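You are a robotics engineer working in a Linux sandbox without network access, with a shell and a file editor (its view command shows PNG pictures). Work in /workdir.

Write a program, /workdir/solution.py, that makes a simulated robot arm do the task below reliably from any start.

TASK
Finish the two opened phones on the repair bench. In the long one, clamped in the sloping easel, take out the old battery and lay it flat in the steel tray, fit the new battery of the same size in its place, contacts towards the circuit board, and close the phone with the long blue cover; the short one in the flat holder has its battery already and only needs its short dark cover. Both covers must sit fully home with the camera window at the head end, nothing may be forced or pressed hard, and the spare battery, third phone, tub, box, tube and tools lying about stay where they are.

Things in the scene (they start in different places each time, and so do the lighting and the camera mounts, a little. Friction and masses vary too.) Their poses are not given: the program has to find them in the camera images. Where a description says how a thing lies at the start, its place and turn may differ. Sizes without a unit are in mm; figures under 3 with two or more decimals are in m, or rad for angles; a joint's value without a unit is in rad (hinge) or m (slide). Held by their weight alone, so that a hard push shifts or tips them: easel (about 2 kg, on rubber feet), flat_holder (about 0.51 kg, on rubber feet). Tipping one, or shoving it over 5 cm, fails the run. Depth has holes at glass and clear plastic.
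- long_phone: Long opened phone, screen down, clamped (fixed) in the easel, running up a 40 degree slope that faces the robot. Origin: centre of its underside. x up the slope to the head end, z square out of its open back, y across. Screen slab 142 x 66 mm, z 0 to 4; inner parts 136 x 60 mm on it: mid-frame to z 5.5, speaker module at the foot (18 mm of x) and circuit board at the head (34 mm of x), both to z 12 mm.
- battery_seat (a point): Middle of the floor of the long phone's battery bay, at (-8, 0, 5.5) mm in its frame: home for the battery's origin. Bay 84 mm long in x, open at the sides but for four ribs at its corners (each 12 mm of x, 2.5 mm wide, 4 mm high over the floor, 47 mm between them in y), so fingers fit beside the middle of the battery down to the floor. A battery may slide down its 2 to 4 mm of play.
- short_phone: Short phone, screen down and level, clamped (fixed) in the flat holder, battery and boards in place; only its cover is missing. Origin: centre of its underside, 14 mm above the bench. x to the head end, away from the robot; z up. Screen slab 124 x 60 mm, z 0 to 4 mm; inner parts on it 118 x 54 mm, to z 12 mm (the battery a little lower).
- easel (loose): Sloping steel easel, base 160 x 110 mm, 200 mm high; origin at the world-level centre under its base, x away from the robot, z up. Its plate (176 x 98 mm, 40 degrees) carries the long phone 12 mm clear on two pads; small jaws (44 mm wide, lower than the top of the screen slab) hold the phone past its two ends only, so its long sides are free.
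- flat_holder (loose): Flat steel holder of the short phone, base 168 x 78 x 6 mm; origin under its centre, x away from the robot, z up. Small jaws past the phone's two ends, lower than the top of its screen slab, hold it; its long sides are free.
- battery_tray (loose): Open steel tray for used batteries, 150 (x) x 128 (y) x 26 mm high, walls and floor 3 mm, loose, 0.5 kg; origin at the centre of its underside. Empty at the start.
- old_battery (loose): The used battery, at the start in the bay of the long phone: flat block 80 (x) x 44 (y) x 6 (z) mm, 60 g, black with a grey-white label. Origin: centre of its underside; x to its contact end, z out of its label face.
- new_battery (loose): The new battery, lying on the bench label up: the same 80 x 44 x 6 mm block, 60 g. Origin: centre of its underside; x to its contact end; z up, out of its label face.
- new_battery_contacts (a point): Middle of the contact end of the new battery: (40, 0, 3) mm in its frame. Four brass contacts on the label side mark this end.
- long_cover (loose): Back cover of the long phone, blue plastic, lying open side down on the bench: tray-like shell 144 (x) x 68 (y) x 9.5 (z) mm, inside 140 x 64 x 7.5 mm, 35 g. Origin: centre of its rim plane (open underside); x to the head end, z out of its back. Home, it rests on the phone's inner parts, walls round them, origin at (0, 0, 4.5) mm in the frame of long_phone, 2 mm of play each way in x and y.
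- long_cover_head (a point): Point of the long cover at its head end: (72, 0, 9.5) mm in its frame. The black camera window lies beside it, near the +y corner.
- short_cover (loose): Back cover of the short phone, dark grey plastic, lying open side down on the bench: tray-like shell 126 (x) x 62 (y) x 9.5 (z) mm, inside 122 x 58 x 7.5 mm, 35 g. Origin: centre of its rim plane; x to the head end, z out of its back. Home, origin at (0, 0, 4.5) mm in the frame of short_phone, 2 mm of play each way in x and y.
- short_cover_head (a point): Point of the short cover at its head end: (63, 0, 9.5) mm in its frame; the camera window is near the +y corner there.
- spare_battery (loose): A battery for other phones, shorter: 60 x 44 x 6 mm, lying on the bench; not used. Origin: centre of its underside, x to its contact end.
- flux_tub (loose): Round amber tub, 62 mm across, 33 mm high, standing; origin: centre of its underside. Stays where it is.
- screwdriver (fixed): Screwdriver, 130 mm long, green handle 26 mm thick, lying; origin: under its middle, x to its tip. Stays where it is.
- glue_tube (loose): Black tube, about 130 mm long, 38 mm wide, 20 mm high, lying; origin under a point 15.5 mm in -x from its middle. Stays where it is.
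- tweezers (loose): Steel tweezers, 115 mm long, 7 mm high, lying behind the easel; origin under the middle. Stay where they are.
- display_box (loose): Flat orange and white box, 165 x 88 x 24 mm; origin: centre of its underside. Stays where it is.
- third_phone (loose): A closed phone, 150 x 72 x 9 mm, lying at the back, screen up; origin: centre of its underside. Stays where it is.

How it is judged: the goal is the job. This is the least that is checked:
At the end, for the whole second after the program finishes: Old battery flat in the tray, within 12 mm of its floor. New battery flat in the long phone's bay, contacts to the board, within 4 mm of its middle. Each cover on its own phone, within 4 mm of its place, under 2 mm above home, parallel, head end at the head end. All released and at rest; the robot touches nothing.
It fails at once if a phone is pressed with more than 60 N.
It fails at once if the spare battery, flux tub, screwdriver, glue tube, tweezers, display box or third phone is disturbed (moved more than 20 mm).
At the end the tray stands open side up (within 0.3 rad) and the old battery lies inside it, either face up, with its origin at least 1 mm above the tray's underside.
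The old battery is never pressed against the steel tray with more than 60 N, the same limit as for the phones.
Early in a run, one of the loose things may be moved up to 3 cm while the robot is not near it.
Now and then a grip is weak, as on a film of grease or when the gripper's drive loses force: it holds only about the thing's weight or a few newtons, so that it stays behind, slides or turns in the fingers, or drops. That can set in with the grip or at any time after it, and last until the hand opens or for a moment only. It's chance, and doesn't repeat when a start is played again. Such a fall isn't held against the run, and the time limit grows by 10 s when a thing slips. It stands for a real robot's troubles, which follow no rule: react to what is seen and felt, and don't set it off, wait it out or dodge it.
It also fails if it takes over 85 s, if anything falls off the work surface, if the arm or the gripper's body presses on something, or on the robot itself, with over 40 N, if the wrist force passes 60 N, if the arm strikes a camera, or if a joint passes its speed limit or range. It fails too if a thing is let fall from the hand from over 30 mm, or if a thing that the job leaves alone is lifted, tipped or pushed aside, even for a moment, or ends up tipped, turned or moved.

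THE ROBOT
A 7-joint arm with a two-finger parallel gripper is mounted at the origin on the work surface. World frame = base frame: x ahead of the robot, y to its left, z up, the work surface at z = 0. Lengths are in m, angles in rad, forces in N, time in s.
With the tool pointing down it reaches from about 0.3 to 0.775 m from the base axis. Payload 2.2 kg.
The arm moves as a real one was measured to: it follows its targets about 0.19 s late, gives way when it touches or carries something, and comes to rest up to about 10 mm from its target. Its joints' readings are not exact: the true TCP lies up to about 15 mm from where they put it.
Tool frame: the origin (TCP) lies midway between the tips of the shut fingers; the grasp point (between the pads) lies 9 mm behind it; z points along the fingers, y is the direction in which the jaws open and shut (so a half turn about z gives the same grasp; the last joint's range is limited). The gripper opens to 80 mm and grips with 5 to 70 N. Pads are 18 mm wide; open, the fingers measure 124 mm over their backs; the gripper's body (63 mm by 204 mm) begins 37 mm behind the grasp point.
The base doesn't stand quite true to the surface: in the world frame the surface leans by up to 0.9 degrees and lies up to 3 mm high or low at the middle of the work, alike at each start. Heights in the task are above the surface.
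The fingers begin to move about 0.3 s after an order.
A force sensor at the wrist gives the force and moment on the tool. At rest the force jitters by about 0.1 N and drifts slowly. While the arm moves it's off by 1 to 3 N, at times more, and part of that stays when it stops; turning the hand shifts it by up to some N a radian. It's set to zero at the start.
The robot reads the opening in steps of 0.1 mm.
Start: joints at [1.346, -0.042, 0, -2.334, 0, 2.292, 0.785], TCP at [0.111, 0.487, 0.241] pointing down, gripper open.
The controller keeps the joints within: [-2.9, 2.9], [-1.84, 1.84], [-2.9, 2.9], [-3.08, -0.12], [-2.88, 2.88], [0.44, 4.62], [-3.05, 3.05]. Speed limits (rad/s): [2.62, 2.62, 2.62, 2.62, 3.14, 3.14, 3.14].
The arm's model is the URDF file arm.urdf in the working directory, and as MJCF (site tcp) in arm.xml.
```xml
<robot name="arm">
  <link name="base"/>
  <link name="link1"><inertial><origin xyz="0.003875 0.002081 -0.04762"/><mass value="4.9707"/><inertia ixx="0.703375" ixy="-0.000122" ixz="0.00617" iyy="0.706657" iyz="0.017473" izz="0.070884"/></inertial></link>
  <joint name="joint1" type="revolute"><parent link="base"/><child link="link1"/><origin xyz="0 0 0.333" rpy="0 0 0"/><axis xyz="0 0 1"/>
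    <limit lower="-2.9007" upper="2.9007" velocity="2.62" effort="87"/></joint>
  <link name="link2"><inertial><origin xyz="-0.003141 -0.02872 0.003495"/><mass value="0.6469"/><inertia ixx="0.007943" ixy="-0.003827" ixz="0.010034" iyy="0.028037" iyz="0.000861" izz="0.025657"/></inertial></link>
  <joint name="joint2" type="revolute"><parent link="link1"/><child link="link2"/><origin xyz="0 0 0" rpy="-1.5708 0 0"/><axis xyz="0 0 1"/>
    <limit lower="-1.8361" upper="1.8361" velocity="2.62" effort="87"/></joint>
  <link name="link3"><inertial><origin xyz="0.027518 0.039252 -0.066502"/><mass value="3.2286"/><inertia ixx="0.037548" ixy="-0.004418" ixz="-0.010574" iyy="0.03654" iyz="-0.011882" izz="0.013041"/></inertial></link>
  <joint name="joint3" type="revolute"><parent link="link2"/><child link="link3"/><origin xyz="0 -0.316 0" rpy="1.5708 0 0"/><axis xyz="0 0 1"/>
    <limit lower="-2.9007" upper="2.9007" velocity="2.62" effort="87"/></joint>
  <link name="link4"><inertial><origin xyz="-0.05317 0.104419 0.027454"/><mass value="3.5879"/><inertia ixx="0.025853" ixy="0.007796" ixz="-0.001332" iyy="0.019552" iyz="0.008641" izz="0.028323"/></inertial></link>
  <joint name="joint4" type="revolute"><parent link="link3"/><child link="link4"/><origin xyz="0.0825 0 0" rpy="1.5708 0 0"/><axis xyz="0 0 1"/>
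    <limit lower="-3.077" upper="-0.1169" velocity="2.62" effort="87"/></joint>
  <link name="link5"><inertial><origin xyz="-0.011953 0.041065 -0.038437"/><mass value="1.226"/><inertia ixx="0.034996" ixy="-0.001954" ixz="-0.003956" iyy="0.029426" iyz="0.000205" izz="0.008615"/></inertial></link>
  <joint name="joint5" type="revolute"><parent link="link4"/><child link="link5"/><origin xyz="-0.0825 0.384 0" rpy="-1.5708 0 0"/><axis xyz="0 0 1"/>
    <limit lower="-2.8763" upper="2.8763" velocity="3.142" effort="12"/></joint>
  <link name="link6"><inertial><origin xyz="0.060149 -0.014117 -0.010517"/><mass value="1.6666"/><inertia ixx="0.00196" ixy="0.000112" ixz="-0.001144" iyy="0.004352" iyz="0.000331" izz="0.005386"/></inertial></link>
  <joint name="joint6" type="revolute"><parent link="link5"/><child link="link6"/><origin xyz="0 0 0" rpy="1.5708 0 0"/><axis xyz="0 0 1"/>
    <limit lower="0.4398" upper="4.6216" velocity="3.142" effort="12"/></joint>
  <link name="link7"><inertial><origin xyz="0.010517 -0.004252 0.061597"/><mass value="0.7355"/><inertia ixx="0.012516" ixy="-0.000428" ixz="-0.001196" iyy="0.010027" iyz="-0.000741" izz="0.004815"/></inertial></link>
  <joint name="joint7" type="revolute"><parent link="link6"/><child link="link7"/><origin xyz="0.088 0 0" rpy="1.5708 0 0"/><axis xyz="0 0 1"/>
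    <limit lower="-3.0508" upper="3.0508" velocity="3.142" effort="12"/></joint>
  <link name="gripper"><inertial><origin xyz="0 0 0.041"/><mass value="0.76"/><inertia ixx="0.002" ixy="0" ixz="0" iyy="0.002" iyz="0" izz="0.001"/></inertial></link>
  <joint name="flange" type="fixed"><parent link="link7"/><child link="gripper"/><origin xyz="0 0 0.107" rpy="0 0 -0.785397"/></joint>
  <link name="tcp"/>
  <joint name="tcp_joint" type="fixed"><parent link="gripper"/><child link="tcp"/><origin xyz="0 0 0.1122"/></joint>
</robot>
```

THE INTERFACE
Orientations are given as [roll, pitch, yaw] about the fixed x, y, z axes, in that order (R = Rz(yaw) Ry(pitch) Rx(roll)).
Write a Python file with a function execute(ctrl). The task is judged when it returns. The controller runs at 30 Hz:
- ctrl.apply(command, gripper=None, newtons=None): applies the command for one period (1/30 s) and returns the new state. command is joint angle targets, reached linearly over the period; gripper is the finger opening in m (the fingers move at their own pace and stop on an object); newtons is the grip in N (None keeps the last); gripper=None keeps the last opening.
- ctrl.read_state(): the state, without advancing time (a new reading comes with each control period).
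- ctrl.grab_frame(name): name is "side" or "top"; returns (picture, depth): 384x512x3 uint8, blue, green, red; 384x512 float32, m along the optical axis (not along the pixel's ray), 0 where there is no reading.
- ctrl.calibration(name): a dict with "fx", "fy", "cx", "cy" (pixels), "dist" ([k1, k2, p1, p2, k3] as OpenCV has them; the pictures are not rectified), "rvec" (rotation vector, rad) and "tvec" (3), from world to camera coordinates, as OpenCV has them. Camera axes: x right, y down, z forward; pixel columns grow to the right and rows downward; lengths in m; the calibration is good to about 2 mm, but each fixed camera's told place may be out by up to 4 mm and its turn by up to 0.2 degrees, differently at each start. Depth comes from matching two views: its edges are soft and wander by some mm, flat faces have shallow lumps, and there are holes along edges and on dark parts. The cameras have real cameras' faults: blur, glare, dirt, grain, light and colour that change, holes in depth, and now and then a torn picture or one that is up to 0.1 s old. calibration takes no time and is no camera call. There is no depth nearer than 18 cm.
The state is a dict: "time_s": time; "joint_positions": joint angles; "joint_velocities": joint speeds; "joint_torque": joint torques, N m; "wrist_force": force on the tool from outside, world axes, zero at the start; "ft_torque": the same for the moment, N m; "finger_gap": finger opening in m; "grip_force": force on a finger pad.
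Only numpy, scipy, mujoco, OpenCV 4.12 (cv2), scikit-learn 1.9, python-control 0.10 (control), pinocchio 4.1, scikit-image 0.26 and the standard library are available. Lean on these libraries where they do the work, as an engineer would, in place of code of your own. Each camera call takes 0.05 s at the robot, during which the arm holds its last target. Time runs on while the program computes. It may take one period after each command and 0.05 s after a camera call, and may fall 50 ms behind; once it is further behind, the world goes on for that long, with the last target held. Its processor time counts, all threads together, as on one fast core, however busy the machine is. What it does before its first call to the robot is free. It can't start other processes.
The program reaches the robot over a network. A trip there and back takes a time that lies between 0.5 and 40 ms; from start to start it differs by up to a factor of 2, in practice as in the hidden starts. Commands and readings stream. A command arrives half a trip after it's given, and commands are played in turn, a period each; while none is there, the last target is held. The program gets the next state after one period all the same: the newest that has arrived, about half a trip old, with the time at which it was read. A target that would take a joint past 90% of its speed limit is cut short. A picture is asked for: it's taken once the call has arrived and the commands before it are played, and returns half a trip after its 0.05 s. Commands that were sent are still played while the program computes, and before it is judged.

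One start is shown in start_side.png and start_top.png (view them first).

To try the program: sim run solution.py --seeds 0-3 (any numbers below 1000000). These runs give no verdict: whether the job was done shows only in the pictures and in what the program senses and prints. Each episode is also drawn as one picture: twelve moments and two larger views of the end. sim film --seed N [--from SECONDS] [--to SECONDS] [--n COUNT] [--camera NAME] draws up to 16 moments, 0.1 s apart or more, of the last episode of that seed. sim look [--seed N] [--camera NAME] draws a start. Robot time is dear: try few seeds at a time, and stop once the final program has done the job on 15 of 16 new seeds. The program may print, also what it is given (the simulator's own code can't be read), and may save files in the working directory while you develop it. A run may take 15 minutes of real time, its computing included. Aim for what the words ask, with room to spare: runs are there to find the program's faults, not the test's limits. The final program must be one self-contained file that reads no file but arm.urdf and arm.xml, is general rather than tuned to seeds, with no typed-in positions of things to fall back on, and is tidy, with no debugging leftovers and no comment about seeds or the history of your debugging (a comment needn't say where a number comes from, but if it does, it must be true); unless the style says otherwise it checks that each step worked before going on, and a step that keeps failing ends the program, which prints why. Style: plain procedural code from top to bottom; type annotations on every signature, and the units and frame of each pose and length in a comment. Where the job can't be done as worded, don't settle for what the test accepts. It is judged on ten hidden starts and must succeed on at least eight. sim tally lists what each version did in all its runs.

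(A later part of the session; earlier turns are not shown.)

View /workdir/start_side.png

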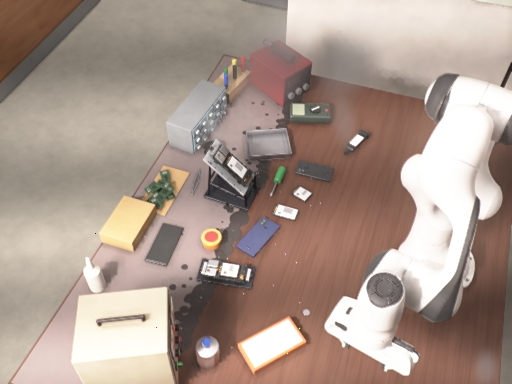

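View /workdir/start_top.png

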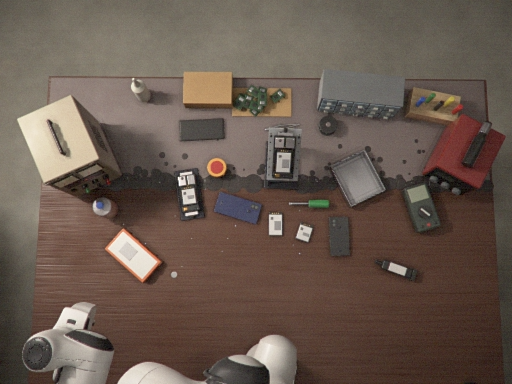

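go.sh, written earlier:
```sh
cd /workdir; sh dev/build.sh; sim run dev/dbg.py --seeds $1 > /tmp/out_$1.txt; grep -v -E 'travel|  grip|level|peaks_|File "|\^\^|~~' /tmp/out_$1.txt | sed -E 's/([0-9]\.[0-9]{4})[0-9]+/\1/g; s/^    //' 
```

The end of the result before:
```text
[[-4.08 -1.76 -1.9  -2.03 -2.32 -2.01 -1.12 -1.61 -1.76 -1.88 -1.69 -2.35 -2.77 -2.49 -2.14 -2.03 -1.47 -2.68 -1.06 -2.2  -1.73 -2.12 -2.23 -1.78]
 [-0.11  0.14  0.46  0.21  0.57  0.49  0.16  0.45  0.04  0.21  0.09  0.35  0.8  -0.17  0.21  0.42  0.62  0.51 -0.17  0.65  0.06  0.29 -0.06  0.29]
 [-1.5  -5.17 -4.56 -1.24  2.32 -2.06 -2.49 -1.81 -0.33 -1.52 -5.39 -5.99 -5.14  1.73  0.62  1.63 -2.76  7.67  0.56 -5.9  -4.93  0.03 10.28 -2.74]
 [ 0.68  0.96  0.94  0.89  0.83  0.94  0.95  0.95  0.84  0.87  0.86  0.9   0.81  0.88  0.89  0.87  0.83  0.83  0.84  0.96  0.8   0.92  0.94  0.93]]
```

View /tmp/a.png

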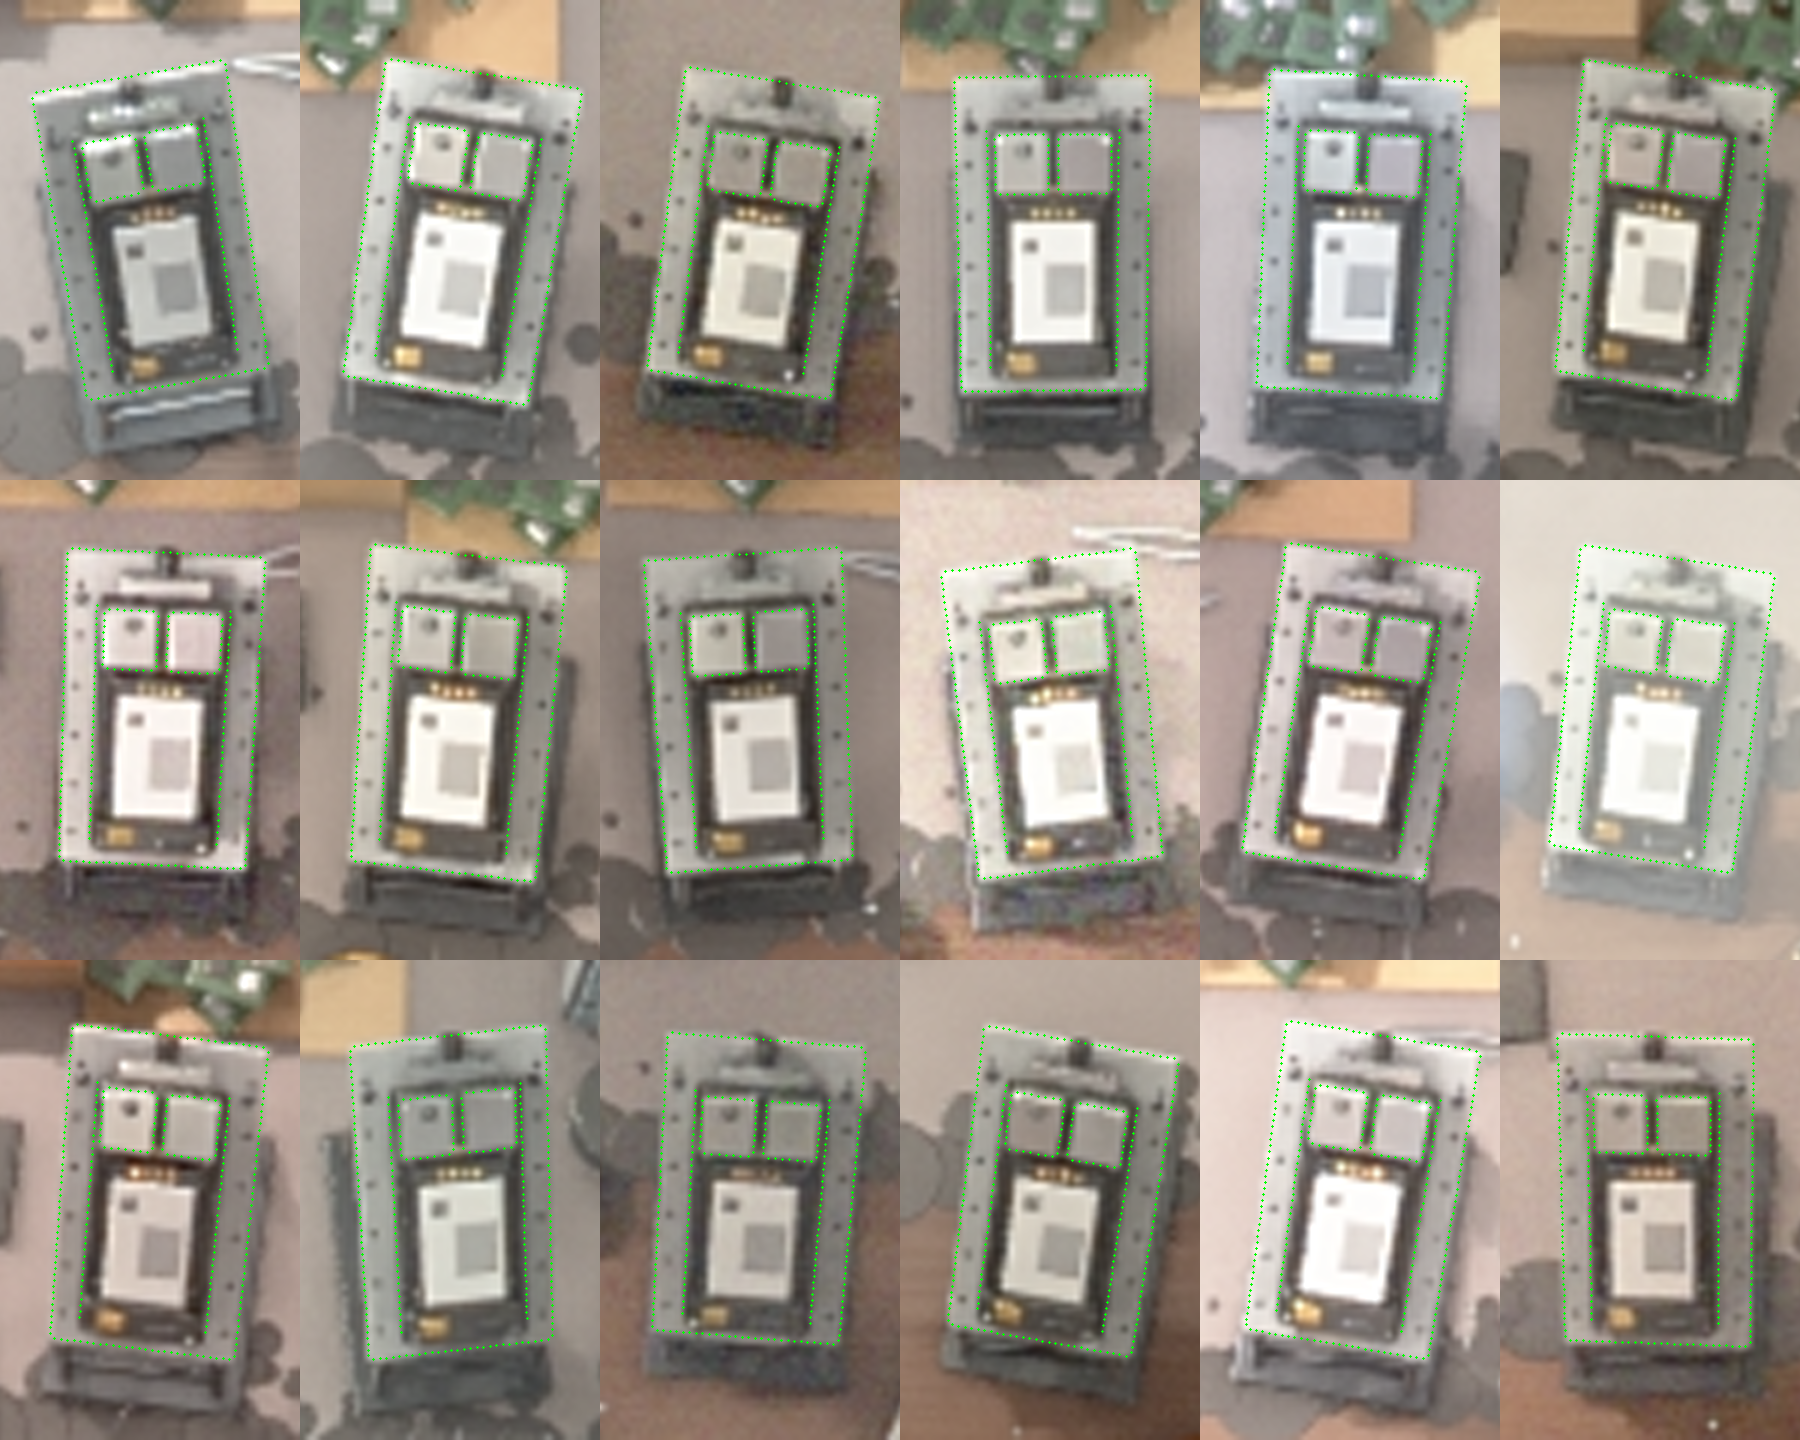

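```bash
cd /workdir/dev; export OMP_NUM_THREADS=1 OPENBLAS_NUM_THREADS=1; cat > t22.py <<'E'
from t9 import *
from lg import load
o=[];b=[]
for k,d in enumerate(recs()):
    arm,sc=start(d); r=[]
    for p in (S.BLUE_COVER,S.DARK_COVER):
        T,_,f=S.fit_edges(sc.views,p.shape.edges,S.home_of(sc,p),np.array([0.002, 0.002, 0.001, 0.01, 0.02, 0.015])); r+=[f,S.window_contrast(sc.views,p.shape,T)]
    o.append(r); H=S.home_of(sc,S.NEW_BATTERY)
    T,_,f=S.fit_edges(sc.views,S.BATTERY.edges,H,np.array([.003,.002,.002,.05,.05,.02])); b.append(np.r_[S.twist_between(H,T)*1e3,f*100])
print(np.array(o).T.round(2)); print(np.array(b).T.round(0))
for k in ('00.20875','00.45343','00.26518','00.33822','00.37184'):
  log,F=load(k)
  for t,n,vs,E,g,sp,(T,I,f) in F:
    if n=='seen_on_phone':
        sh=[s for s in (S.BATTERY,S.LONG_COVER,S.SHORT_COVER) if len(s.edges)==len(E)][0]
        T2,_,f2=S.fit_edges(vs,E,g,np.array([.003,.002,.002,.05,.05,.02]))
        print(k,t,sh.name,round(f,2),round(S.window_contrast(vs,sh,T),1),(S.twist_between(g,T)*1e3).round(1),round(f2,2),(S.twist_between(g,T2)*1e3).round(1))
E
python3 t22.py
```

View /workdir/pics/film_45_1.png

```text
[[0.5  0.51 0.64 0.48 0.56 0.48 0.53 0.53 0.49 0.57 0.57 0.64 0.47 0.43 0.55 0.47 0.5  0.47 0.5  0.43 0.52 0.64 0.52 0.64]
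 [0.45 0.27 0.23 0.17 0.28 0.21 0.49 0.23 0.37 0.29 0.27 0.29 0.37 0.18 0.24 0.2  0.22 0.23 0.32 0.27 0.34 0.31 0.35 0.17]
 [0.52 0.43 0.44 0.57 0.54 0.32 0.35 0.4  0.39 0.64 0.32 0.34 0.45 0.32 0.43 0.37 0.25 0.46 0.31 0.32 0.52 0.44 0.43 0.48]
 [0.52 0.45 0.42 0.52 0.43 0.62 0.42 0.44 0.41 0.46 0.54 0.51 0.56 0.72 0.8  0.53 0.71 0.53 0.49 0.52 0.44 0.41 0.39 0.64]]
[[ -4.  -2.  -2.  -2.  -2.  -2.  -1.  -2.  -2.  -2.  -2.  -2.  -3.  -3.  -2.  -2.  -2.  -2.  -1.  -2.  -1.  -2.  -3.  -2.]
 [ -0.   0.   0.   0.   0.   0.   0.   0.  -0.   0.   0.   0.   1.  -0.   0.   0.   1.   0.  -0.   1.  -0.   0.  -0.   0.]
 [  0.  -1.  -0.  -0.   0.  -0.  -0.  -0.  -0.  -0.  -0.   0.   0.   0.  -0.  -0.  -0.   0.  -0.   0.   0.  -0.  -1.  -1.]
 [ -4. -42. -27. -32. -40. -29. -36. -35. -30. -23. -24. -47. -34. -36. -26. -17. -42. -20. -36. -29. -34. -25. -31. -36.]
 [-30. -35. -52. -45. -51. -51. -37. -44. -44. -44. -40. -27. -48. -51. -47. -49. -31. -53. -43. -54. -45. -43. -36. -47.]
 [  7.   5.   7.   7.  11.   7.   5.   8.  11.  12.   6.   6.   9.  12.  11.  10.   9.  12.  10.   5.   7.   9.  13.   9.]
 [100.  99. 100. 100. 100. 100. 100. 100. 100. 100.  99. 100. 100. 100. 100. 100.  98. 100. 100. 100. 100. 100. 100. 100.]]
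00.20875 24.6917 battery 0.98 2.1 [ -2.3   1.2   0.   -5.3 -20.4  -0.5] 0.99 [ -2.5   1.    0.  -42.5 -46.6   8.5]
00.20875 39.725 long cover 0.82 5.1 [-2.6  0.2 -0.8  7.   8.2 -4.9] 0.86 [-2.6  0.2 -0.5 32.7 10.7 -6.2]
00.45343 22.2917 battery 0.97 2.1 [ -3.5  -1.2  -0.1  -1.  -15.4   4.6] 0.97 [ -3.5  -1.2  -0.1  -7.9 -25.7   7.8]
00.45343 36.0 long cover 0.63 5.8 [-4.3 -1.2 -0.4  2.   5.6 -0.5] 0.77 [-11.3  -1.1   0.5  33.   29.4  -4.4]
00.45343 60.15 short cover 0.62 6.0 [ -1.1   0.7   2.1   3.5 -15.  -12.1] 0.73 [ -2.4   1.    5.2 140.4   6.8   1.5]
00.26518 24.45 battery 0.99 1.9 [ -2.2   0.7  -0.5  -5.6 -24.1   0.9] 1.0 [ -2.5   0.4  -0.8 -41.5 -46.5   8. ]
00.26518 37.675 long cover 0.85 3.6 [-2.1  0.6 -0.8  0.3 19.9 -4.1] 0.86 [-2.2  0.6 -1.   0.8 26.4 -5.2]
00.26518 52.1583 short cover 0.72 4.0 [  0.1  -0.7   0.8  -1.1 -29.5   0. ] 0.74 [  0.3  -0.5   1.3 -11.5 -54.9   8.7]
00.33822 17.7833 battery 0.35 1.2 [ 1.1  2.7 -0.7  0.1 -4.7 -7.6] 0.42 [  0.5   2.5  -1.9  -2.4 -22.7 -12.8]
00.33822 17.7833 battery 0.45 0.2 [-32.3   2.7  -2.2   1.7  -6.9  44.9] 0.42 [  0.5   2.5  -1.9  -2.4 -22.7 -12.8]
00.33822 24.2 battery 0.39 1.1 [ 1.5  1.  -0.2 -0.4  1.8 -3.1] 0.35 [ 1.5  0.8 -0.5 -8.6 10.  -5.6]
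00.33822 24.2 battery 0.39 0.1 [-31.2   1.5  -0.4   2.5  -0.6  14.9] 0.35 [ 1.5  0.8 -0.5 -8.6 10.  -5.6]
00.33822 24.2 battery 0.39 1.0 [ 1.5  1.  -0.2 -0.5  1.6 -3.2] 0.35 [ 1.5  0.9 -0.5 -9.1 10.  -5.7]
00.33822 24.2 battery 0.38 0.1 [-31.3   1.5  -0.5   3.3  -1.4  10.7] 0.35 [ 1.5  0.9 -0.5 -9.1 10.  -5.7]
00.33822 38.65 battery 0.95 1.8 [ -2.    1.3  -0.2  -4.7 -22.    0.4] 0.99 [ -2.2   1.2  -0.3 -37.3 -50.3   6.6]
00.33822 46.125 long cover 0.48 0.2 [ -0.7   0.   -1.5   0.4 -31.8   2.2] 0.56 [ -2.   -0.1  -5.1  96.5 -64.7   5.8]
00.33822 46.125 long cover 0.65 0.5 [ -7.6  -0.6  -6.6  84.5   3.1 -18. ] 0.56 [ -2.   -0.1  -5.1  96.5 -64.7   5.8]
00.33822 46.125 long cover 0.48 0.2 [ -0.8  -0.2  -1.7  -0.4 -32.6   3.4] 0.57 [ -1.8  -0.1  -5.   97.1 -62.5   5.7]
00.33822 46.125 long cover 0.59 0.5 [ -7.9  -0.9  -6.9  85.7  -2.7 -14.2] 0.57 [ -1.8  -0.1  -5.   97.1 -62.5   5.7]
00.33822 62.2417 long cover 0.83 5.1 [-2.6 -0.7 -1.7 -0.5 15.7 -7.9] 0.82 [ -3.   -0.8  -2.4 -10.5  25.9  -9.2]
00.33822 70.5833 short cover 0.31 0.6 [ 0.   4.2  0.5 -1.5  7.1 30.9] 0.33 [ -0.2   4.    0.8 -32.2  25.3  37.8]
00.33822 70.5833 short cover 0.45 0.9 [ -8.7   9.1   0.1 -12.7 -27.4 -42.8] 0.33 [ -0.2   4.    0.8 -32.2  25.3  37.8]
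00.33822 79.8417 short cover 0.36 0.7 [  0.9   8.1  -0.6  -2.4  -9.7 -28.4] 0.34 [ -0.3   3.6   1.7 -13.8  30.   45.3]
00.33822 79.8417 short cover 0.45 0.8 [ -8.5   8.9  -0.8 -27.1 -40.9 -53. ] 0.34 [ -0.3   3.6   1.7 -13.8  30.   45.3]
00.37184 24.3333 battery 1.0 2.0 [ -1.9   1.3  -0.3  -5.4 -23.4   2.5] 1.0 [ -2.    1.1  -0.3 -37.6 -44.1   9.5]
00.37184 36.875 long cover 0.8 5.1 [-2.3 -1.2 -1.4 -7.  23.9 -5.8] 0.81 [ -2.9  -1.5  -2.1 -36.8  35.9  -7.1]
00.37184 51.3667 short cover 0.74 8.4 [ -0.2  -1.9  -0.2  -4.  -32.6 -19.5] 0.69 [ -0.   -2.   -0.3 -28.6 -63.  -17.4]
```

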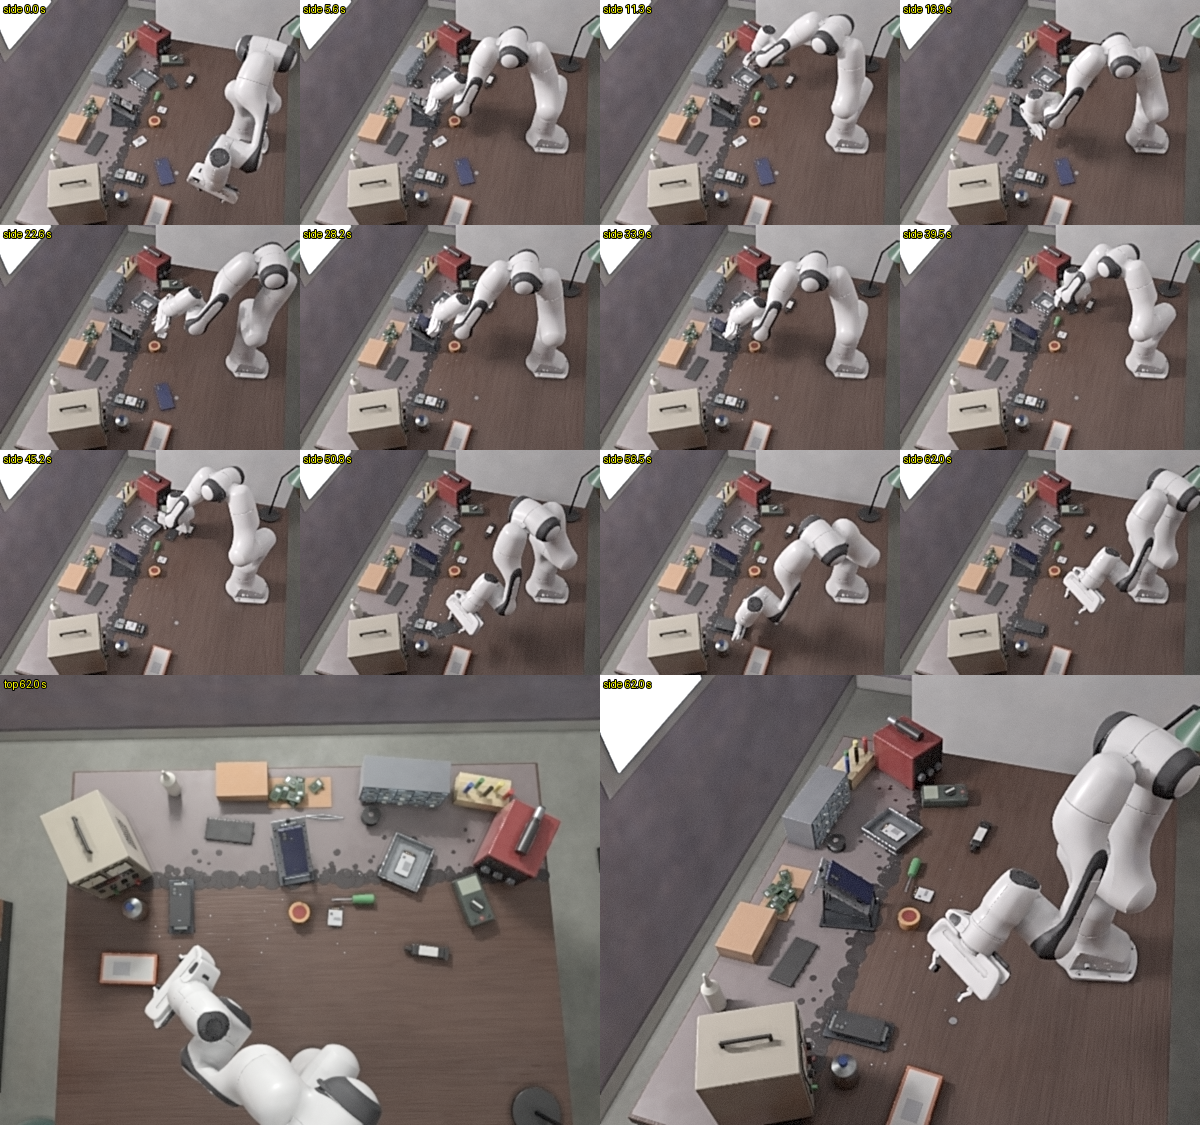

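```bash
cd /workdir/dev; export OMP_NUM_THREADS=1 OPENBLAS_NUM_THREADS=1; cat > t23.py <<'E'
from lg import *
rows=[]
for k in ('00.45343','00.26518','00.37184'):
  log,F=load(k)
  t,n,vs,E,g,sp,(T,I,f)=[f for f in F if f[1]=='seen_on_phone'][-1]
  rows.append(np.hstack([draw(v,it,g[:3,3],40,6) for v in vs for it in ([],[(E,g)])]))
  if k=='00.45343': plot(log,[(53,58.3)])
cv2.imwrite('/tmp/a.png',np.vstack(rows))
E
python3 t23.py
```

View /tmp/a.png

View /tmp/b.png

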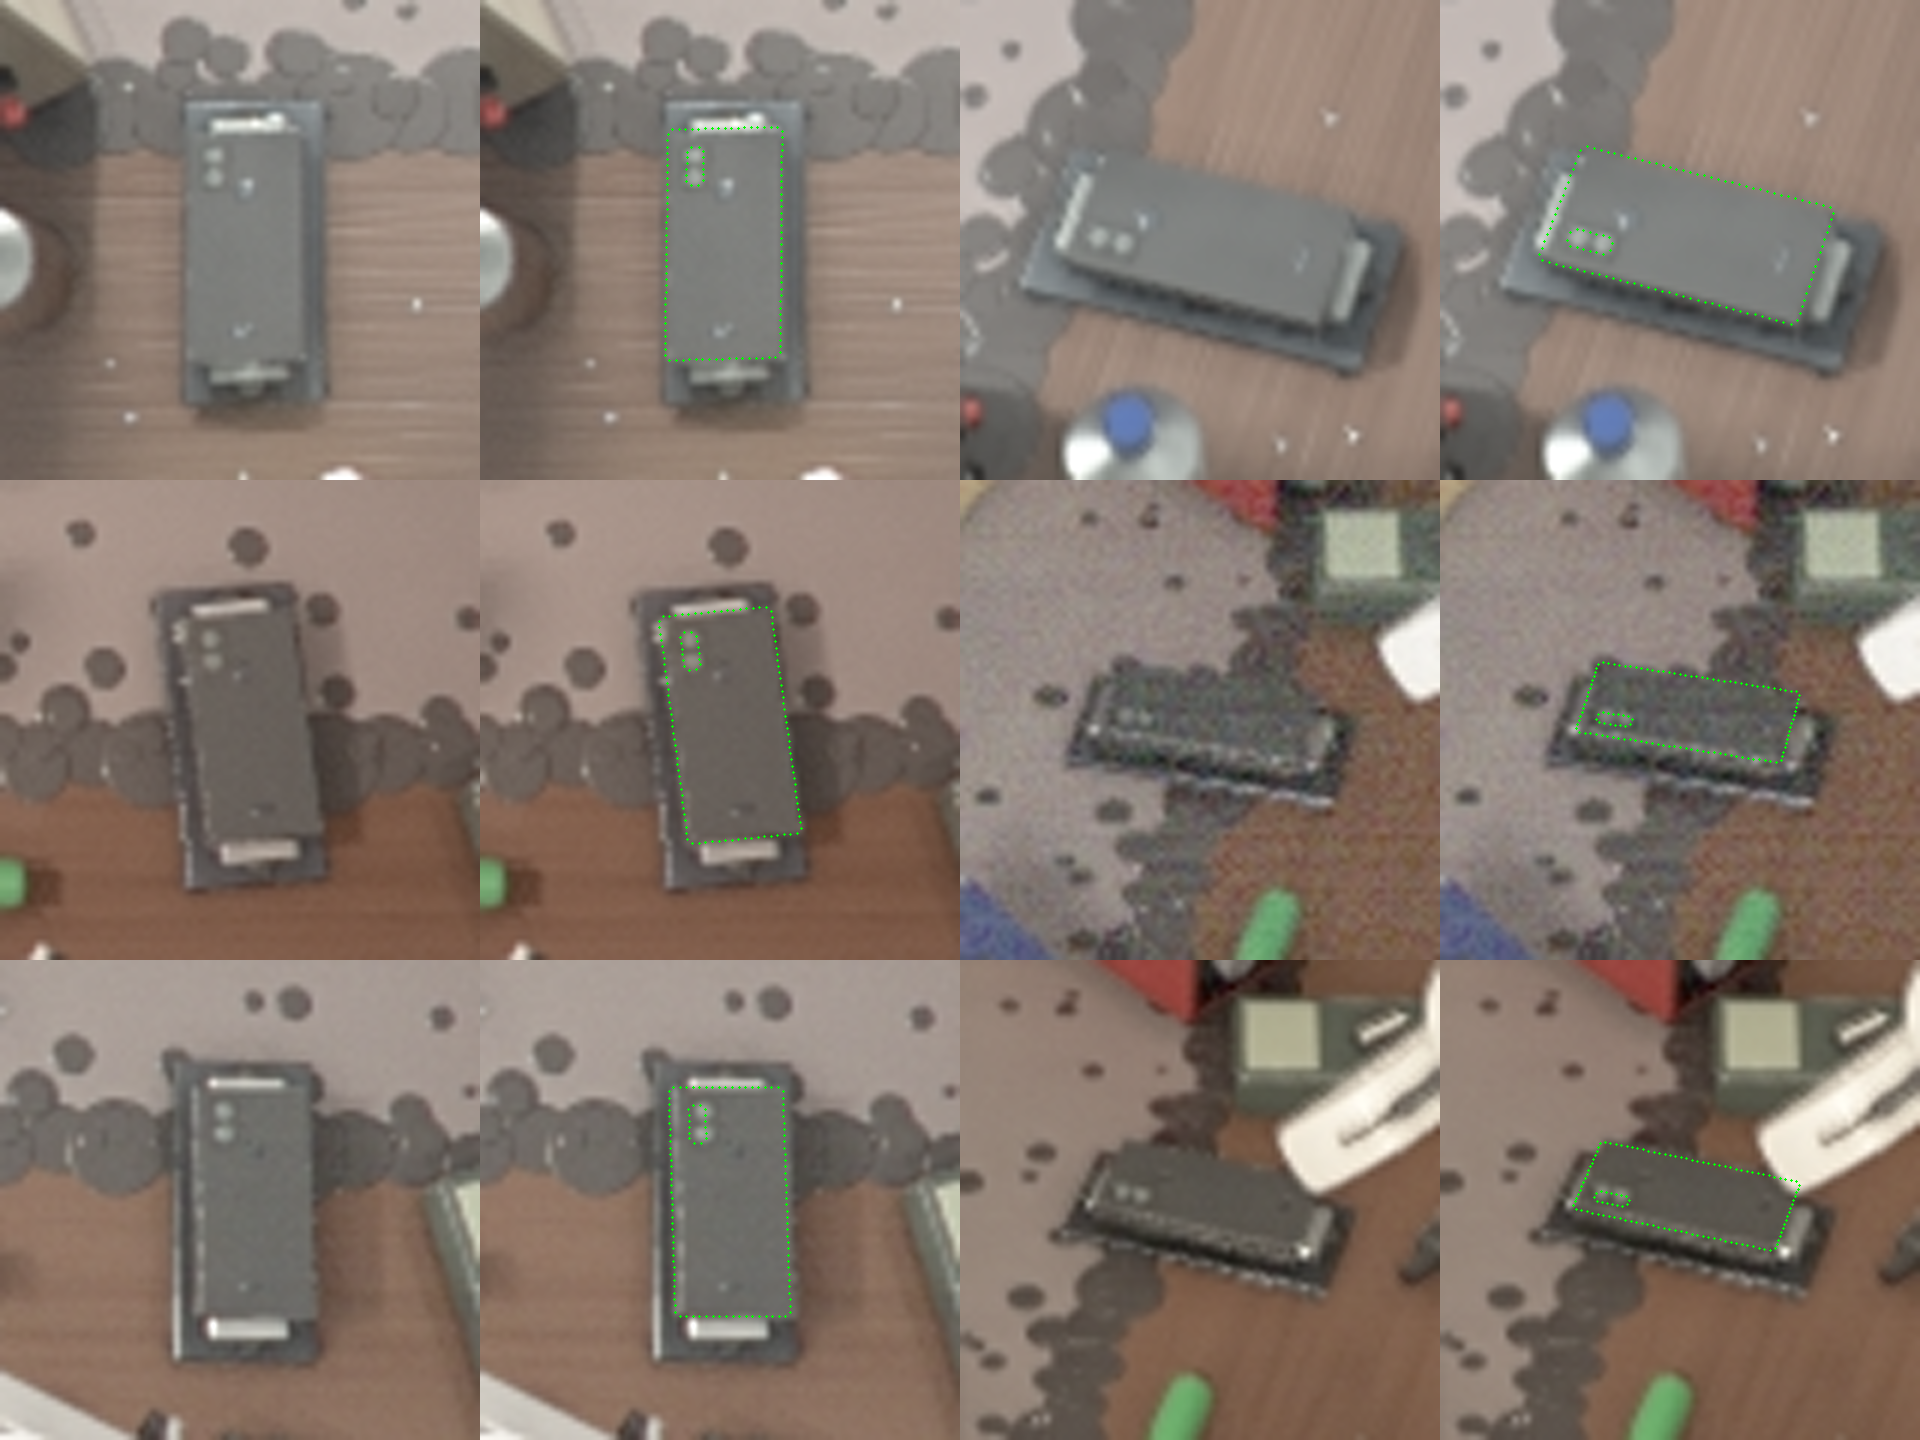

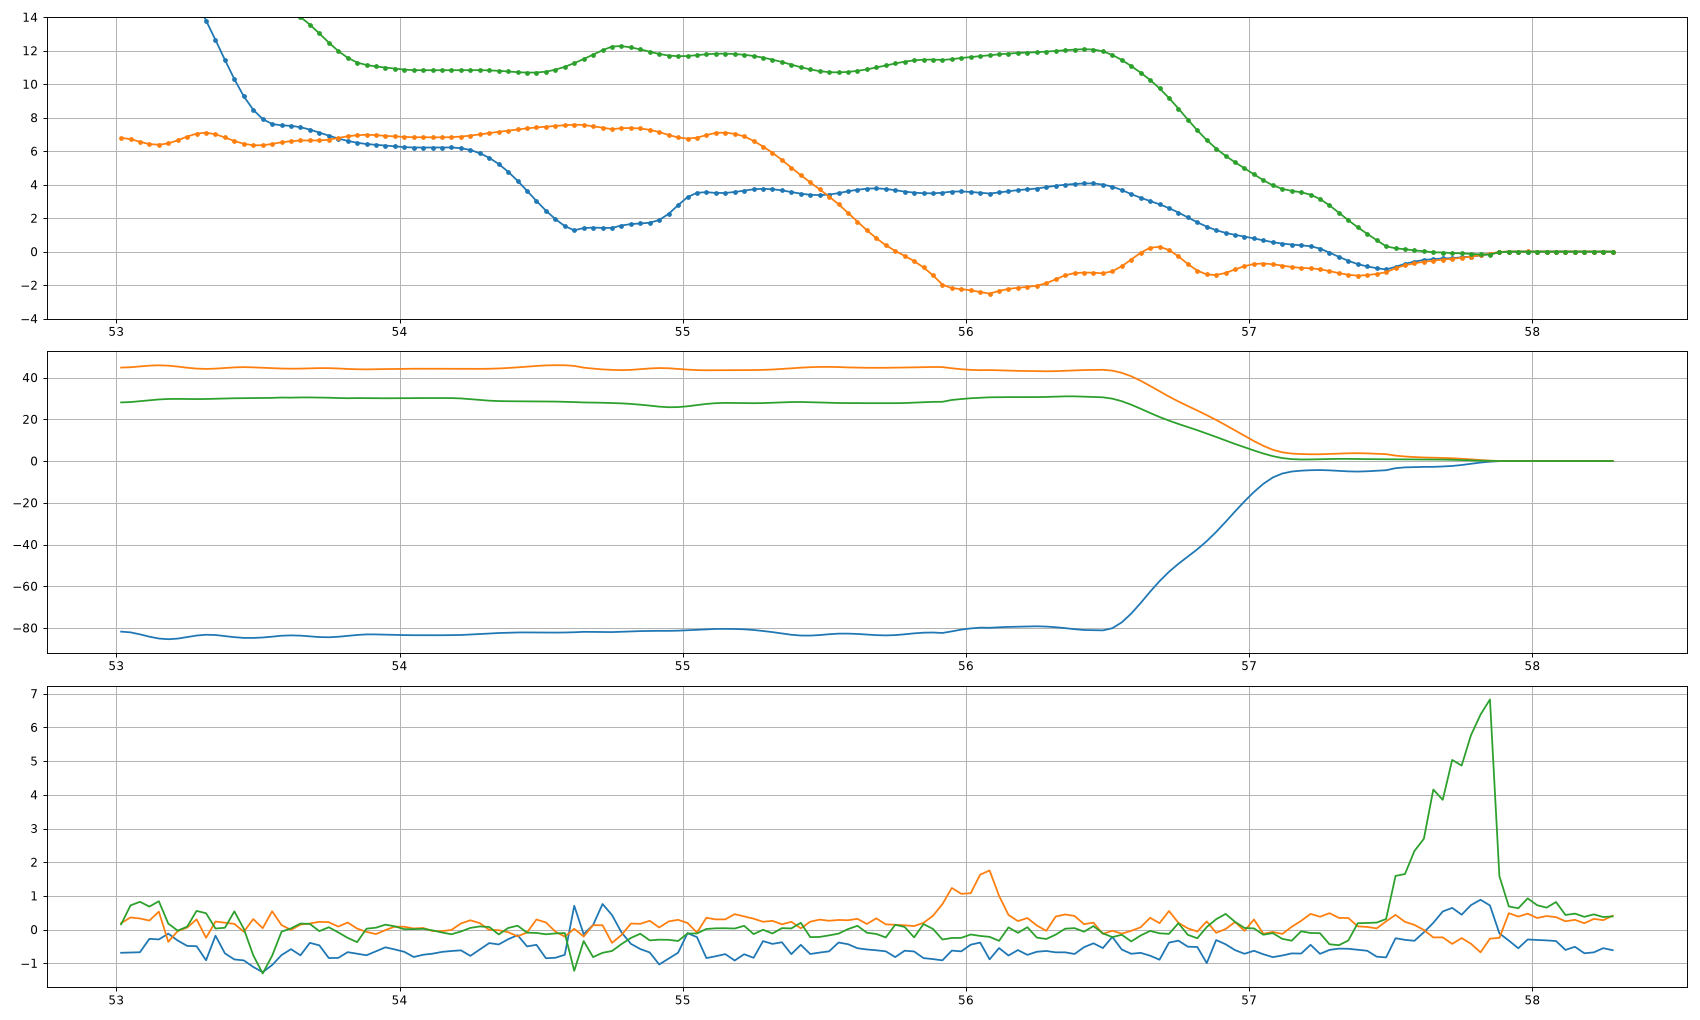

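```bash
cd /workdir && cat > /tmp/e4.py <<'E'
import sys; sys.path.insert(0,'dev')
from ed import *
sub('src/z_main.py','TRIES = 5\n','''TRIES = 5
# How far from home (twist, m and rad) the pictures may put a part that was felt to go home, and one that was not.
FELT_SLACK = np.array([0.0065, 0.004, 0.004, 0.08, 0.08, 0.05])
UNFELT_SLACK = np.array([0.0045, 0.0018, 0.0012, 0.025, 0.04, 0.025])
''')
sub('src/z_main.py','''        if found > 0.6 and (part.shape is BATTERY or window_contrast(scene.views, part.shape, pose) > WINDOW_SEEN):
''','''        if part.shape is BATTERY:
            if found > 0.65:
                return pose
        elif found > 0.45 and window_contrast(scene.views, part.shape, pose) > WINDOW_SEEN:
''')
sub('src/z_main.py','''def is_home(scene: Scene, part: Part) -> bool:
    """Whether the newest pictures show the part where it belongs."""''','''def is_home(scene: Scene, part: Part, slack: Array) -> bool:
    """Whether the newest pictures show the part in the tray or, within slack (twist, m and rad), on its phone."""''')
sub('src/z_main.py','< [0.0045, 0.004, 0.003, 0.08, 0.08, 0.05])','< slack)')
sub('src/z_main.py','if not is_home(scene, part):','if not is_home(scene, part, FELT_SLACK):')
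sub('src/z_main.py','and is_home(scene, part):','and is_home(scene, part, UNFELT_SLACK):')
E
python3 /tmp/e4.py; sh dev/go.sh 100-103
```

```text
seed 100: ran (57.07 s, 2.23 s of it while the program computed)
  peaks (forces smoothed over 0.04 s; joint_speed as a share of its limit): {'wrist_N': 10.24, 'joint_speed': 0.7}
  printed:
  easel 0.97 [0.8 0.  2.4]
  touch old battery -0.0004 [ 0.  0.  0. -0.  0. -0.] 5.1917
  inspect 0.96 [ -1.5   1.    0.4  -0.1 -52.4   0.3] 6.7417
     then 0.9 [-2.6  0.6  0.  -0.  -0.   0.5]
  refind tray 0.86 [ 0.2  0.1 -5.3] 0.86 [ 0.3  0.1 -5.6]
  lay 0.0011 9.6417
12.8 s: the old battery is in its place
  refind easel 0.96 [ 0.1  0.  -0.2] 0.96 [ 0.1  0.  -0.3]
  refind new battery 0.95 [0.3 0.2 6.5] 0.95 [0.3 0.2 4.3]
  touch new battery 0.0013 [-0.  0. -0. -0.  0.  0.] 15.4083
  inspect 0.96 [  0.2  -1.1   0.2  -0.5 -29.2  -1. ] 18.6917
     then 0.93 [-0.5 -0.9  0.  -0.  -0.  -1.3]
  wall 0 [-1.2  3.5  1.7] [-3.4  3.6  1.8] [ 2.2 -0.3  0.2] 20.7583
  wall 1 [-1.2  0.4  1.7] [-1.3 -1.3  1.6] [-0.2  2.6 -0.1] 21.7583
  down True [-0.9  0.4 -0.8  0.3  0.6  0.9] [-1.  -0.7  6.3] 23.325
  on phone new battery 1.0 [ -1.6   0.5  -0.1  -5.1 -22.4   0.8]
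26.0 s: the new battery is in its place
  refind easel 0.96 [0.1 0.  0.9] 0.55 [-41.3  -1.8  -5.8]
  refind long cover 1.0 [0.  0.1 2.1] 1.0 [0.  0.1 2.3]
  touch long cover -0.0003 [ 0. -0.  0.  0.  0. -0.] 28.925
  inspect 0.59 [  6.3  -0.5   0.7   0.3 -40.2  -1.9] 32.6167
     then 0.61 [ 5.1 -0.7  0.  -0.  -0.  -2.1]
  wall 0 [-3.9  3.5  4.3] [-6.1  3.6  4.3] [1.  0.2 0.3] 34.75
  wall 1 [-3.9 -0.7  4.3] [-3.9 -2.9  4.5] [-0.3  1.9 -0.2] 35.8167
  down True [-3.3 -0.6 -4.3  1.2 -1.2 -0.3] [-0.7 -0.5  6. ] 37.4833
  on phone long cover 0.87 [-1.7 -0.  -1.  -3.4 16.8 -3.7]
40.3 s: the long cover is in its place
  refind flat holder 0.93 [ 0.1 -0.   1.5] 0.93 [ 0.1 -0.   1.3]
  refind short cover 0.56 [-2.8 -4.3  1.5] 0.88 [-20.4  -4.3  -0.2]
  touch short cover 0.0011 [-0.  0.  0.  0.  0.  0.] 42.825
  inspect 0.86 [  0.9  -0.8   0.4  -0.  -20.5   6.5] 46.475
     then 0.87 [ 0.6 -0.8  0.   0.  -0.   1.3]
  wall 0 [-0.5  3.5  4.3] [-2.7  3.5  4.8] [ 1.4  0.1 -0. ] 49.9417
  wall 1 [-0.5 -0.7  4.3] [-0.7 -2.9  4.1] [-0.4  1.4  0. ] 50.975
  down True [-0.4 -0.6 -0.1 -0.4 -0.2 -0.3] [-1.2  1.5  5.1] 52.6083
  on phone short cover 0.68 [ -0.8  -1.7   0.9   2.6 -12.5  -0.8]
55.6 s: the short cover is in its place
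log 00.2043
seed 101: ran (54.6 s, 2.4 s of it while the program computed)
  peaks (forces smoothed over 0.04 s; joint_speed as a share of its limit): {'wrist_N': 9.66, 'joint_speed': 0.65}
  printed:
  easel 0.92 [ 0.5 -0.2  6.4]
  touch old battery 9.5770e-05 [-0. -0.  0. -0.  0. -0.] 5.0167
  inspect 0.98 [-1.8  0.3  0.1 -0.5  3.6  1.5] 6.5167
     then 0.98 [-1.7  0.3 -0.  -0.   0.   0.8]
  refind tray 0.72 [ 0.4 -1.2  4.2] 0.73 [ 0.3 -1.3  5.3]
  lay 0.0011 9.775
12.7 s: the old battery is in its place
  refind easel 0.94 [0.2 0.  0. ] 0.94 [ 0.1 -0.   0.2]
  refind new battery 0.47 [ 0.4  3.  -0.6] 1.0 [-29.    3.2   1.2]
  touch new battery 0.0012 [-0.  0.  0.  0. -0. -0.] 15.1167
  inspect 0.96 [-0.5  0.2  0.1 -0.6 -3.8  2. ] 18.15
     then 0.96 [-0.7  0.2  0.  -0.  -0.   0.8]
  wall 0 [-0.9  3.5  1.7] [-3.1  3.5  1.8] [2.2 0.1 0.3] 20.15
  wall 1 [-0.9 -0.1  1.7] [-1.1 -1.8  1.6] [-0.1  3.   0.2] 21.1833
  down True [-0.5 -0.  -0.1  0.  -0.5 -0.2] [-1.2  0.4  7.5] 22.7167
  on phone new battery 1.0 [ -2.2   0.1  -0.4  -6.4 -25.7   1.1]
25.2 s: the new battery is in its place
  refind easel 0.95 [-0.1 -0.   1.1] 0.0 None
  refind long cover 0.98 [-0.  -0.2 -1.9] 0.97 [-0.  -0.2 -2. ]
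  touch long cover 0.0006 [-0. -0.  0.  0.  0.  0.] 27.95
  inspect 0.93 [-0.5 -0.4  0.2 -0.4 -7.4 -2.3] 31.05
     then 0.94 [-0.7 -0.4  0.  -0.  -0.  -2.4]
  wall 0 [-2.7  3.5  4.3] [-4.9  3.5  4.7] [ 2.1  0.1 -0.3] 33.2333
  wall 1 [-2.7 -2.1  4.3] [-2.6 -4.3  4.2] [-0.1  2.5 -0.2] 34.5
  down True [-2.4 -2.3 -0.8 -0.6 -1.5  0.2] [-1.4  0.1  5.3] 35.9
  on phone long cover 0.85 [ -2.3  -1.8  -1.6 -12.2  24.2  -5.1]
38.4 s: the long cover is in its place
  refind flat holder 0.94 [ 0.   0.  -0.3] 0.94 [ 0.   0.  -0.1]
  refind short cover 0.99 [ 0.4  0.3 -0.6] 0.99 [ 0.4  0.3 -0.1]
  touch short cover 0.0004 [ 0.  0.  0.  0. -0.  0.] 40.7333
  inspect 0.88 [ -0.1  -0.7   0.8   0.7 -22.2   3.6] 43.4667
     then 0.83 [-0.7 -0.8  0.   0.  -0.  -1.6]
  wall 0 [-0.3  3.5  4.3] [-2.5  3.1  4.6] [ 2.4 -0.2 -0.5] 47.1
  wall 1 [-0.3 -1.3  4.3] [-0.2 -3.5  3.9] [-0.3  2.3  0.1] 48.2667
  down True [-0.2 -1.2  0.3 -0.2  0.4 -0.8] [-1.1  1.8  5.2] 49.9
  on phone short cover 0.73 [ -0.3  -1.3   0.1  -8.6 -25.   -8.8]
53.1 s: the short cover is in its place
log 00.4171
seed 102: ran (54.65 s, 2.42 s of it while the program computed)
  peaks (forces smoothed over 0.04 s; joint_speed as a share of its limit): {'wrist_N': 9.18, 'joint_speed': 0.69}
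  printed:
  easel 0.85 [ 0.5 -0.1  1.2]
  touch old battery 0.0009 [-0. -0.  0. -0.  0.  0.] 5.3583
  inspect 1.0 [-2.3 -0.  -0.2 -0.3 57.1  0.1] 6.8583
     then 1.0 [-1.5  0.1 -0.  -0.   0.   0.4]
  refind tray 0.55 [2.6 4.2 5.2] 0.87 [ 2.8 21.6  0.7]
  lay 0.0015 9.5417
12.5 s: the old battery is in its place
  refind easel 0.86 [-0.1 -0.   0. ] 0.86 [-0.1 -0.  -0. ]
  refind new battery 1.0 [-0.1  0.2 13. ] 1.0 [-0.   0.2  9.2]
  touch new battery 0.0009 [-0.  0.  0.  0. -0. -0.] 14.975
  inspect 1.0 [-2.   0.3 -0.1 -0.4  5.1  0.2] 18.1
     then 1.0 [-1.9  0.3 -0.  -0.   0.   0.3]
  wall 0 [-1.2  3.5  1.7] [-3.4  3.5  1.8] [ 2.  -0.3 -0.1] 20.1333
  wall 1 [-1.2 -0.5  1.7] [-1.2 -2.2  1.8] [0.1 2.7 0.3] 21.2
  down True [-0.6 -0.8 -0.1 -0.7 -1.1 -0.4] [-1.4  0.5  8. ] 22.7667
  on phone new battery 1.0 [ -2.1   0.2  -0.3  -5.9 -24.3   1.2]
25.4 s: the new battery is in its place
  refind easel 0.87 [ 0.1  0.  -0. ] 0.55 [27.  -0.9 -6.3]
  refind long cover 1.0 [-0.  -0.  -0.6] 1.0 [-0.1 -0.  -0.5]
  touch long cover 0.0010 [ 0.  0.  0. -0.  0.  0.] 27.7
  inspect 0.9 [-1.   0.1 -0.1  0.   2.  -3.4] 30.5667
     then 0.9 [-0.9  0.  -0.   0.   0.  -1.8]
  wall 0 [-2.4  3.5  4.3] [-4.6  3.5  4.9] [ 2.6  0.1 -0.4] 32.7833
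  wall 1 [-2.4 -1.9  4.3] [-2.8 -4.1  4. ] [-0.1  2.2  0. ] 34.0167
  down True [-2.  -2.1 -0.5  0.1 -1.  -1.7] [-0.9  0.   6.1] 35.3833
  on phone long cover 0.85 [ -3.5  -1.8  -1.4 -14.   12.   -3.5]
38.0 s: the long cover is in its place
  refind flat holder 0.93 [-0.   0.   1.1] 0.93 [-0.   0.  -0.6]
  refind short cover 0.95 [ 0.1 -0.1  1.3] 0.95 [ 0.1 -0.1  1.2]
  touch short cover -0.0001 [-0. -0.  0.  0.  0. -0.] 40.7333
  inspect 0.72 [ 1.2 -0.3  0.9  0.5  1.4  1.5] 43.7917
     then 0.71 [ 0.6 -0.4  0.   0.  -0.  -0.2]
  wall 0 [-1.   3.5  4.3] [-3.2  3.4  4.3] [ 1.6 -0.1 -0.2] 47.2833
  wall 1 [-1.  -3.4  4.3] [-0.9 -5.6  4.3] [ 0.1  1.4 -0. ] 48.5833
  down True [-0.8 -3.2  0.3  0.4 -1.9  0. ] [-0.5 -0.5  5. ] 50.25
  on phone short cover 0.68 [-0.7 -0.8  2.1  6.6 -2.4 -8.3]
53.2 s: the short cover is in its place
log 00.3059
seed 103: ran (63.02 s, 2.28 s of it while the program computed)
  peaks (forces smoothed over 0.04 s; joint_speed as a share of its limit): {'wrist_N': 8.99, 'joint_speed': 0.68}
  printed:
  easel 0.82 [ 0.8 -0.1  1.5]
  touch old battery -0.0006 [ 0.  0.  0. -0.  0.  0.] 5.35
  inspect 0.98 [-3.2 -0.6 -0.2 -0.4 36.7 -0.8] 6.875
     then 0.98 [-2.6 -0.3 -0.  -0.   0.  -0.4]
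  refind tray 0.82 [0.4 0.  2.5] 0.82 [0.4 0.  2.8]
  lay 0.0019 9.6333
12.8 s: the old battery is in its place
  refind easel 0.82 [ 0.2 -0.   1.2] 0.83 [ 0.1 -0.   0.9]
  refind new battery 0.99 [ 0.3 -0.3 -8.4] 0.98 [ 0.3 -0.3 -5.8]
  touch new battery 0.0019 [ 0.  0.  0.  0.  0. -0.] 15.4667
  inspect 0.89 [ 2.5 -0.1  0.2 -0.7  5.6  0.9] 18.6583
     then 0.89 [ 2.5 -0.1  0.  -0.  -0.   0.3]
  wall 0 [-1.   3.5  1.7] [-3.2  3.5  1.8] [ 1.8 -0.2 -0.1] 20.625
  wall 1 [-1.  -0.2  1.7] [-0.9 -1.9  1.8] [0.  2.3 0.6] 21.6583
  down True [-0.8 -0.4 -0.8 -0.6  0.1 -0.1] [-0.4  0.   4.8] 23.225
  on phone new battery 1.0 [ -1.7   0.5  -0.5  -4.9 -30.    2.1]
25.8 s: the new battery is in its place
  refind easel 0.83 [-0.   0.  -0.5] 0.0 None
  refind long cover 0.92 [-0.  -0.1  0.4] 0.92 [-0.  -0.1  0.6]
  touch long cover 0.0012 [0. 0. 0. 0. 0. 0.] 28.2333
  inspect 0.71 [14.5 -0.9  0.3  0.   6.5 -3.1] 30.9583
     then 0.7 [14.6 -0.9  0.  -0.  -0.  -2.3]
  no wall 0
the long cover did not go home
  inspect 0.73 [-14.   -0.5  -0.1   0.1  12.9  -3.5] 34.4083
     then 0.73 [-13.7  -0.4  -0.    0.    0.   -2. ]
  wall 0 [0.5 3.5 3.3] [-1.7  3.4  3.7] [ 2.3  0.2 -0.1] 36.4417
  wall 1 [ 0.5 -2.2  3.3] [ 0.4 -4.4  3.5] [0.4 2.5 0. ] 37.7083
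  down True [ 0.3 -2.2  4.1 -1.1  1.8  0.9] [-0.5  0.5  5.7] 38.8417
the long cover did not go home
  inspect 0.85 [-0.7 -0.3  0.2  1.1 11.1  2.7] 39.7667
     then 0.85 [-0.5 -0.1  0.   0.   0.   1.2]
  wall 0 [0.4 3.5 3.3] [-1.8  3.5  3.9] [ 2.3  0.1 -0.1] 41.7
  wall 1 [ 0.4 -3.5  3.3] [ 0.3 -5.7  3.4] [ 0.3  2.6 -0.1] 43.1
  down True [ 0.8 -3.8 -1.4 -0.1 -1.7 -1.2] [-0.7  0.   5.1] 44.5333
  on phone long cover 0.85 [-3.8 -1.9 -1.8 -6.6 10.3 -7.7]
47.1 s: the long cover is in its place
  refind flat holder 0.15 [-2.4 -1.7 -5.2] 0.94 [17.6 19.3 -2.1]
  refind short cover 0.98 [ 0.1 -0.1  1.4] 0.98 [ 0.1 -0.1  1.7]
  touch short cover -0.0003 [0. 0. 0. 0. 0. 0.] 49.6667
  inspect 0.82 [  1.2  -0.6   0.6   0.3 -28.1   4.1] 52.3583
     then 0.74 [-0.  -0.6  0.   0.  -0.  -0.8]
  wall 0 [0.1 3.5 4.3] [-2.1  3.5  4.6] [ 1.8  0.  -0.2] 55.8083
  wall 1 [ 0.1 -2.8  4.3] [ 0.5 -5.   4.2] [-0.1  1.2  0. ] 57.0417
  down True [ 0.  -2.6  0.1 -0.1 -1.1 -0.2] [-1.2 -0.3  5.2] 58.5083
  on phone short cover 0.67 [ 0.3 -1.7  1.   3.  -0.4  5.9]
61.6 s: the short cover is in its place
log 00.3679
seed 100 drawn, picture: /workdir/pics/film_49_100.png
seed 101 drawn, picture: /workdir/pics/film_49_101.png
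seed 102 drawn, picture: /workdir/pics/film_49_102.png
seed 103 drawn, picture: /workdir/pics/film_49_103.png
4 run
```

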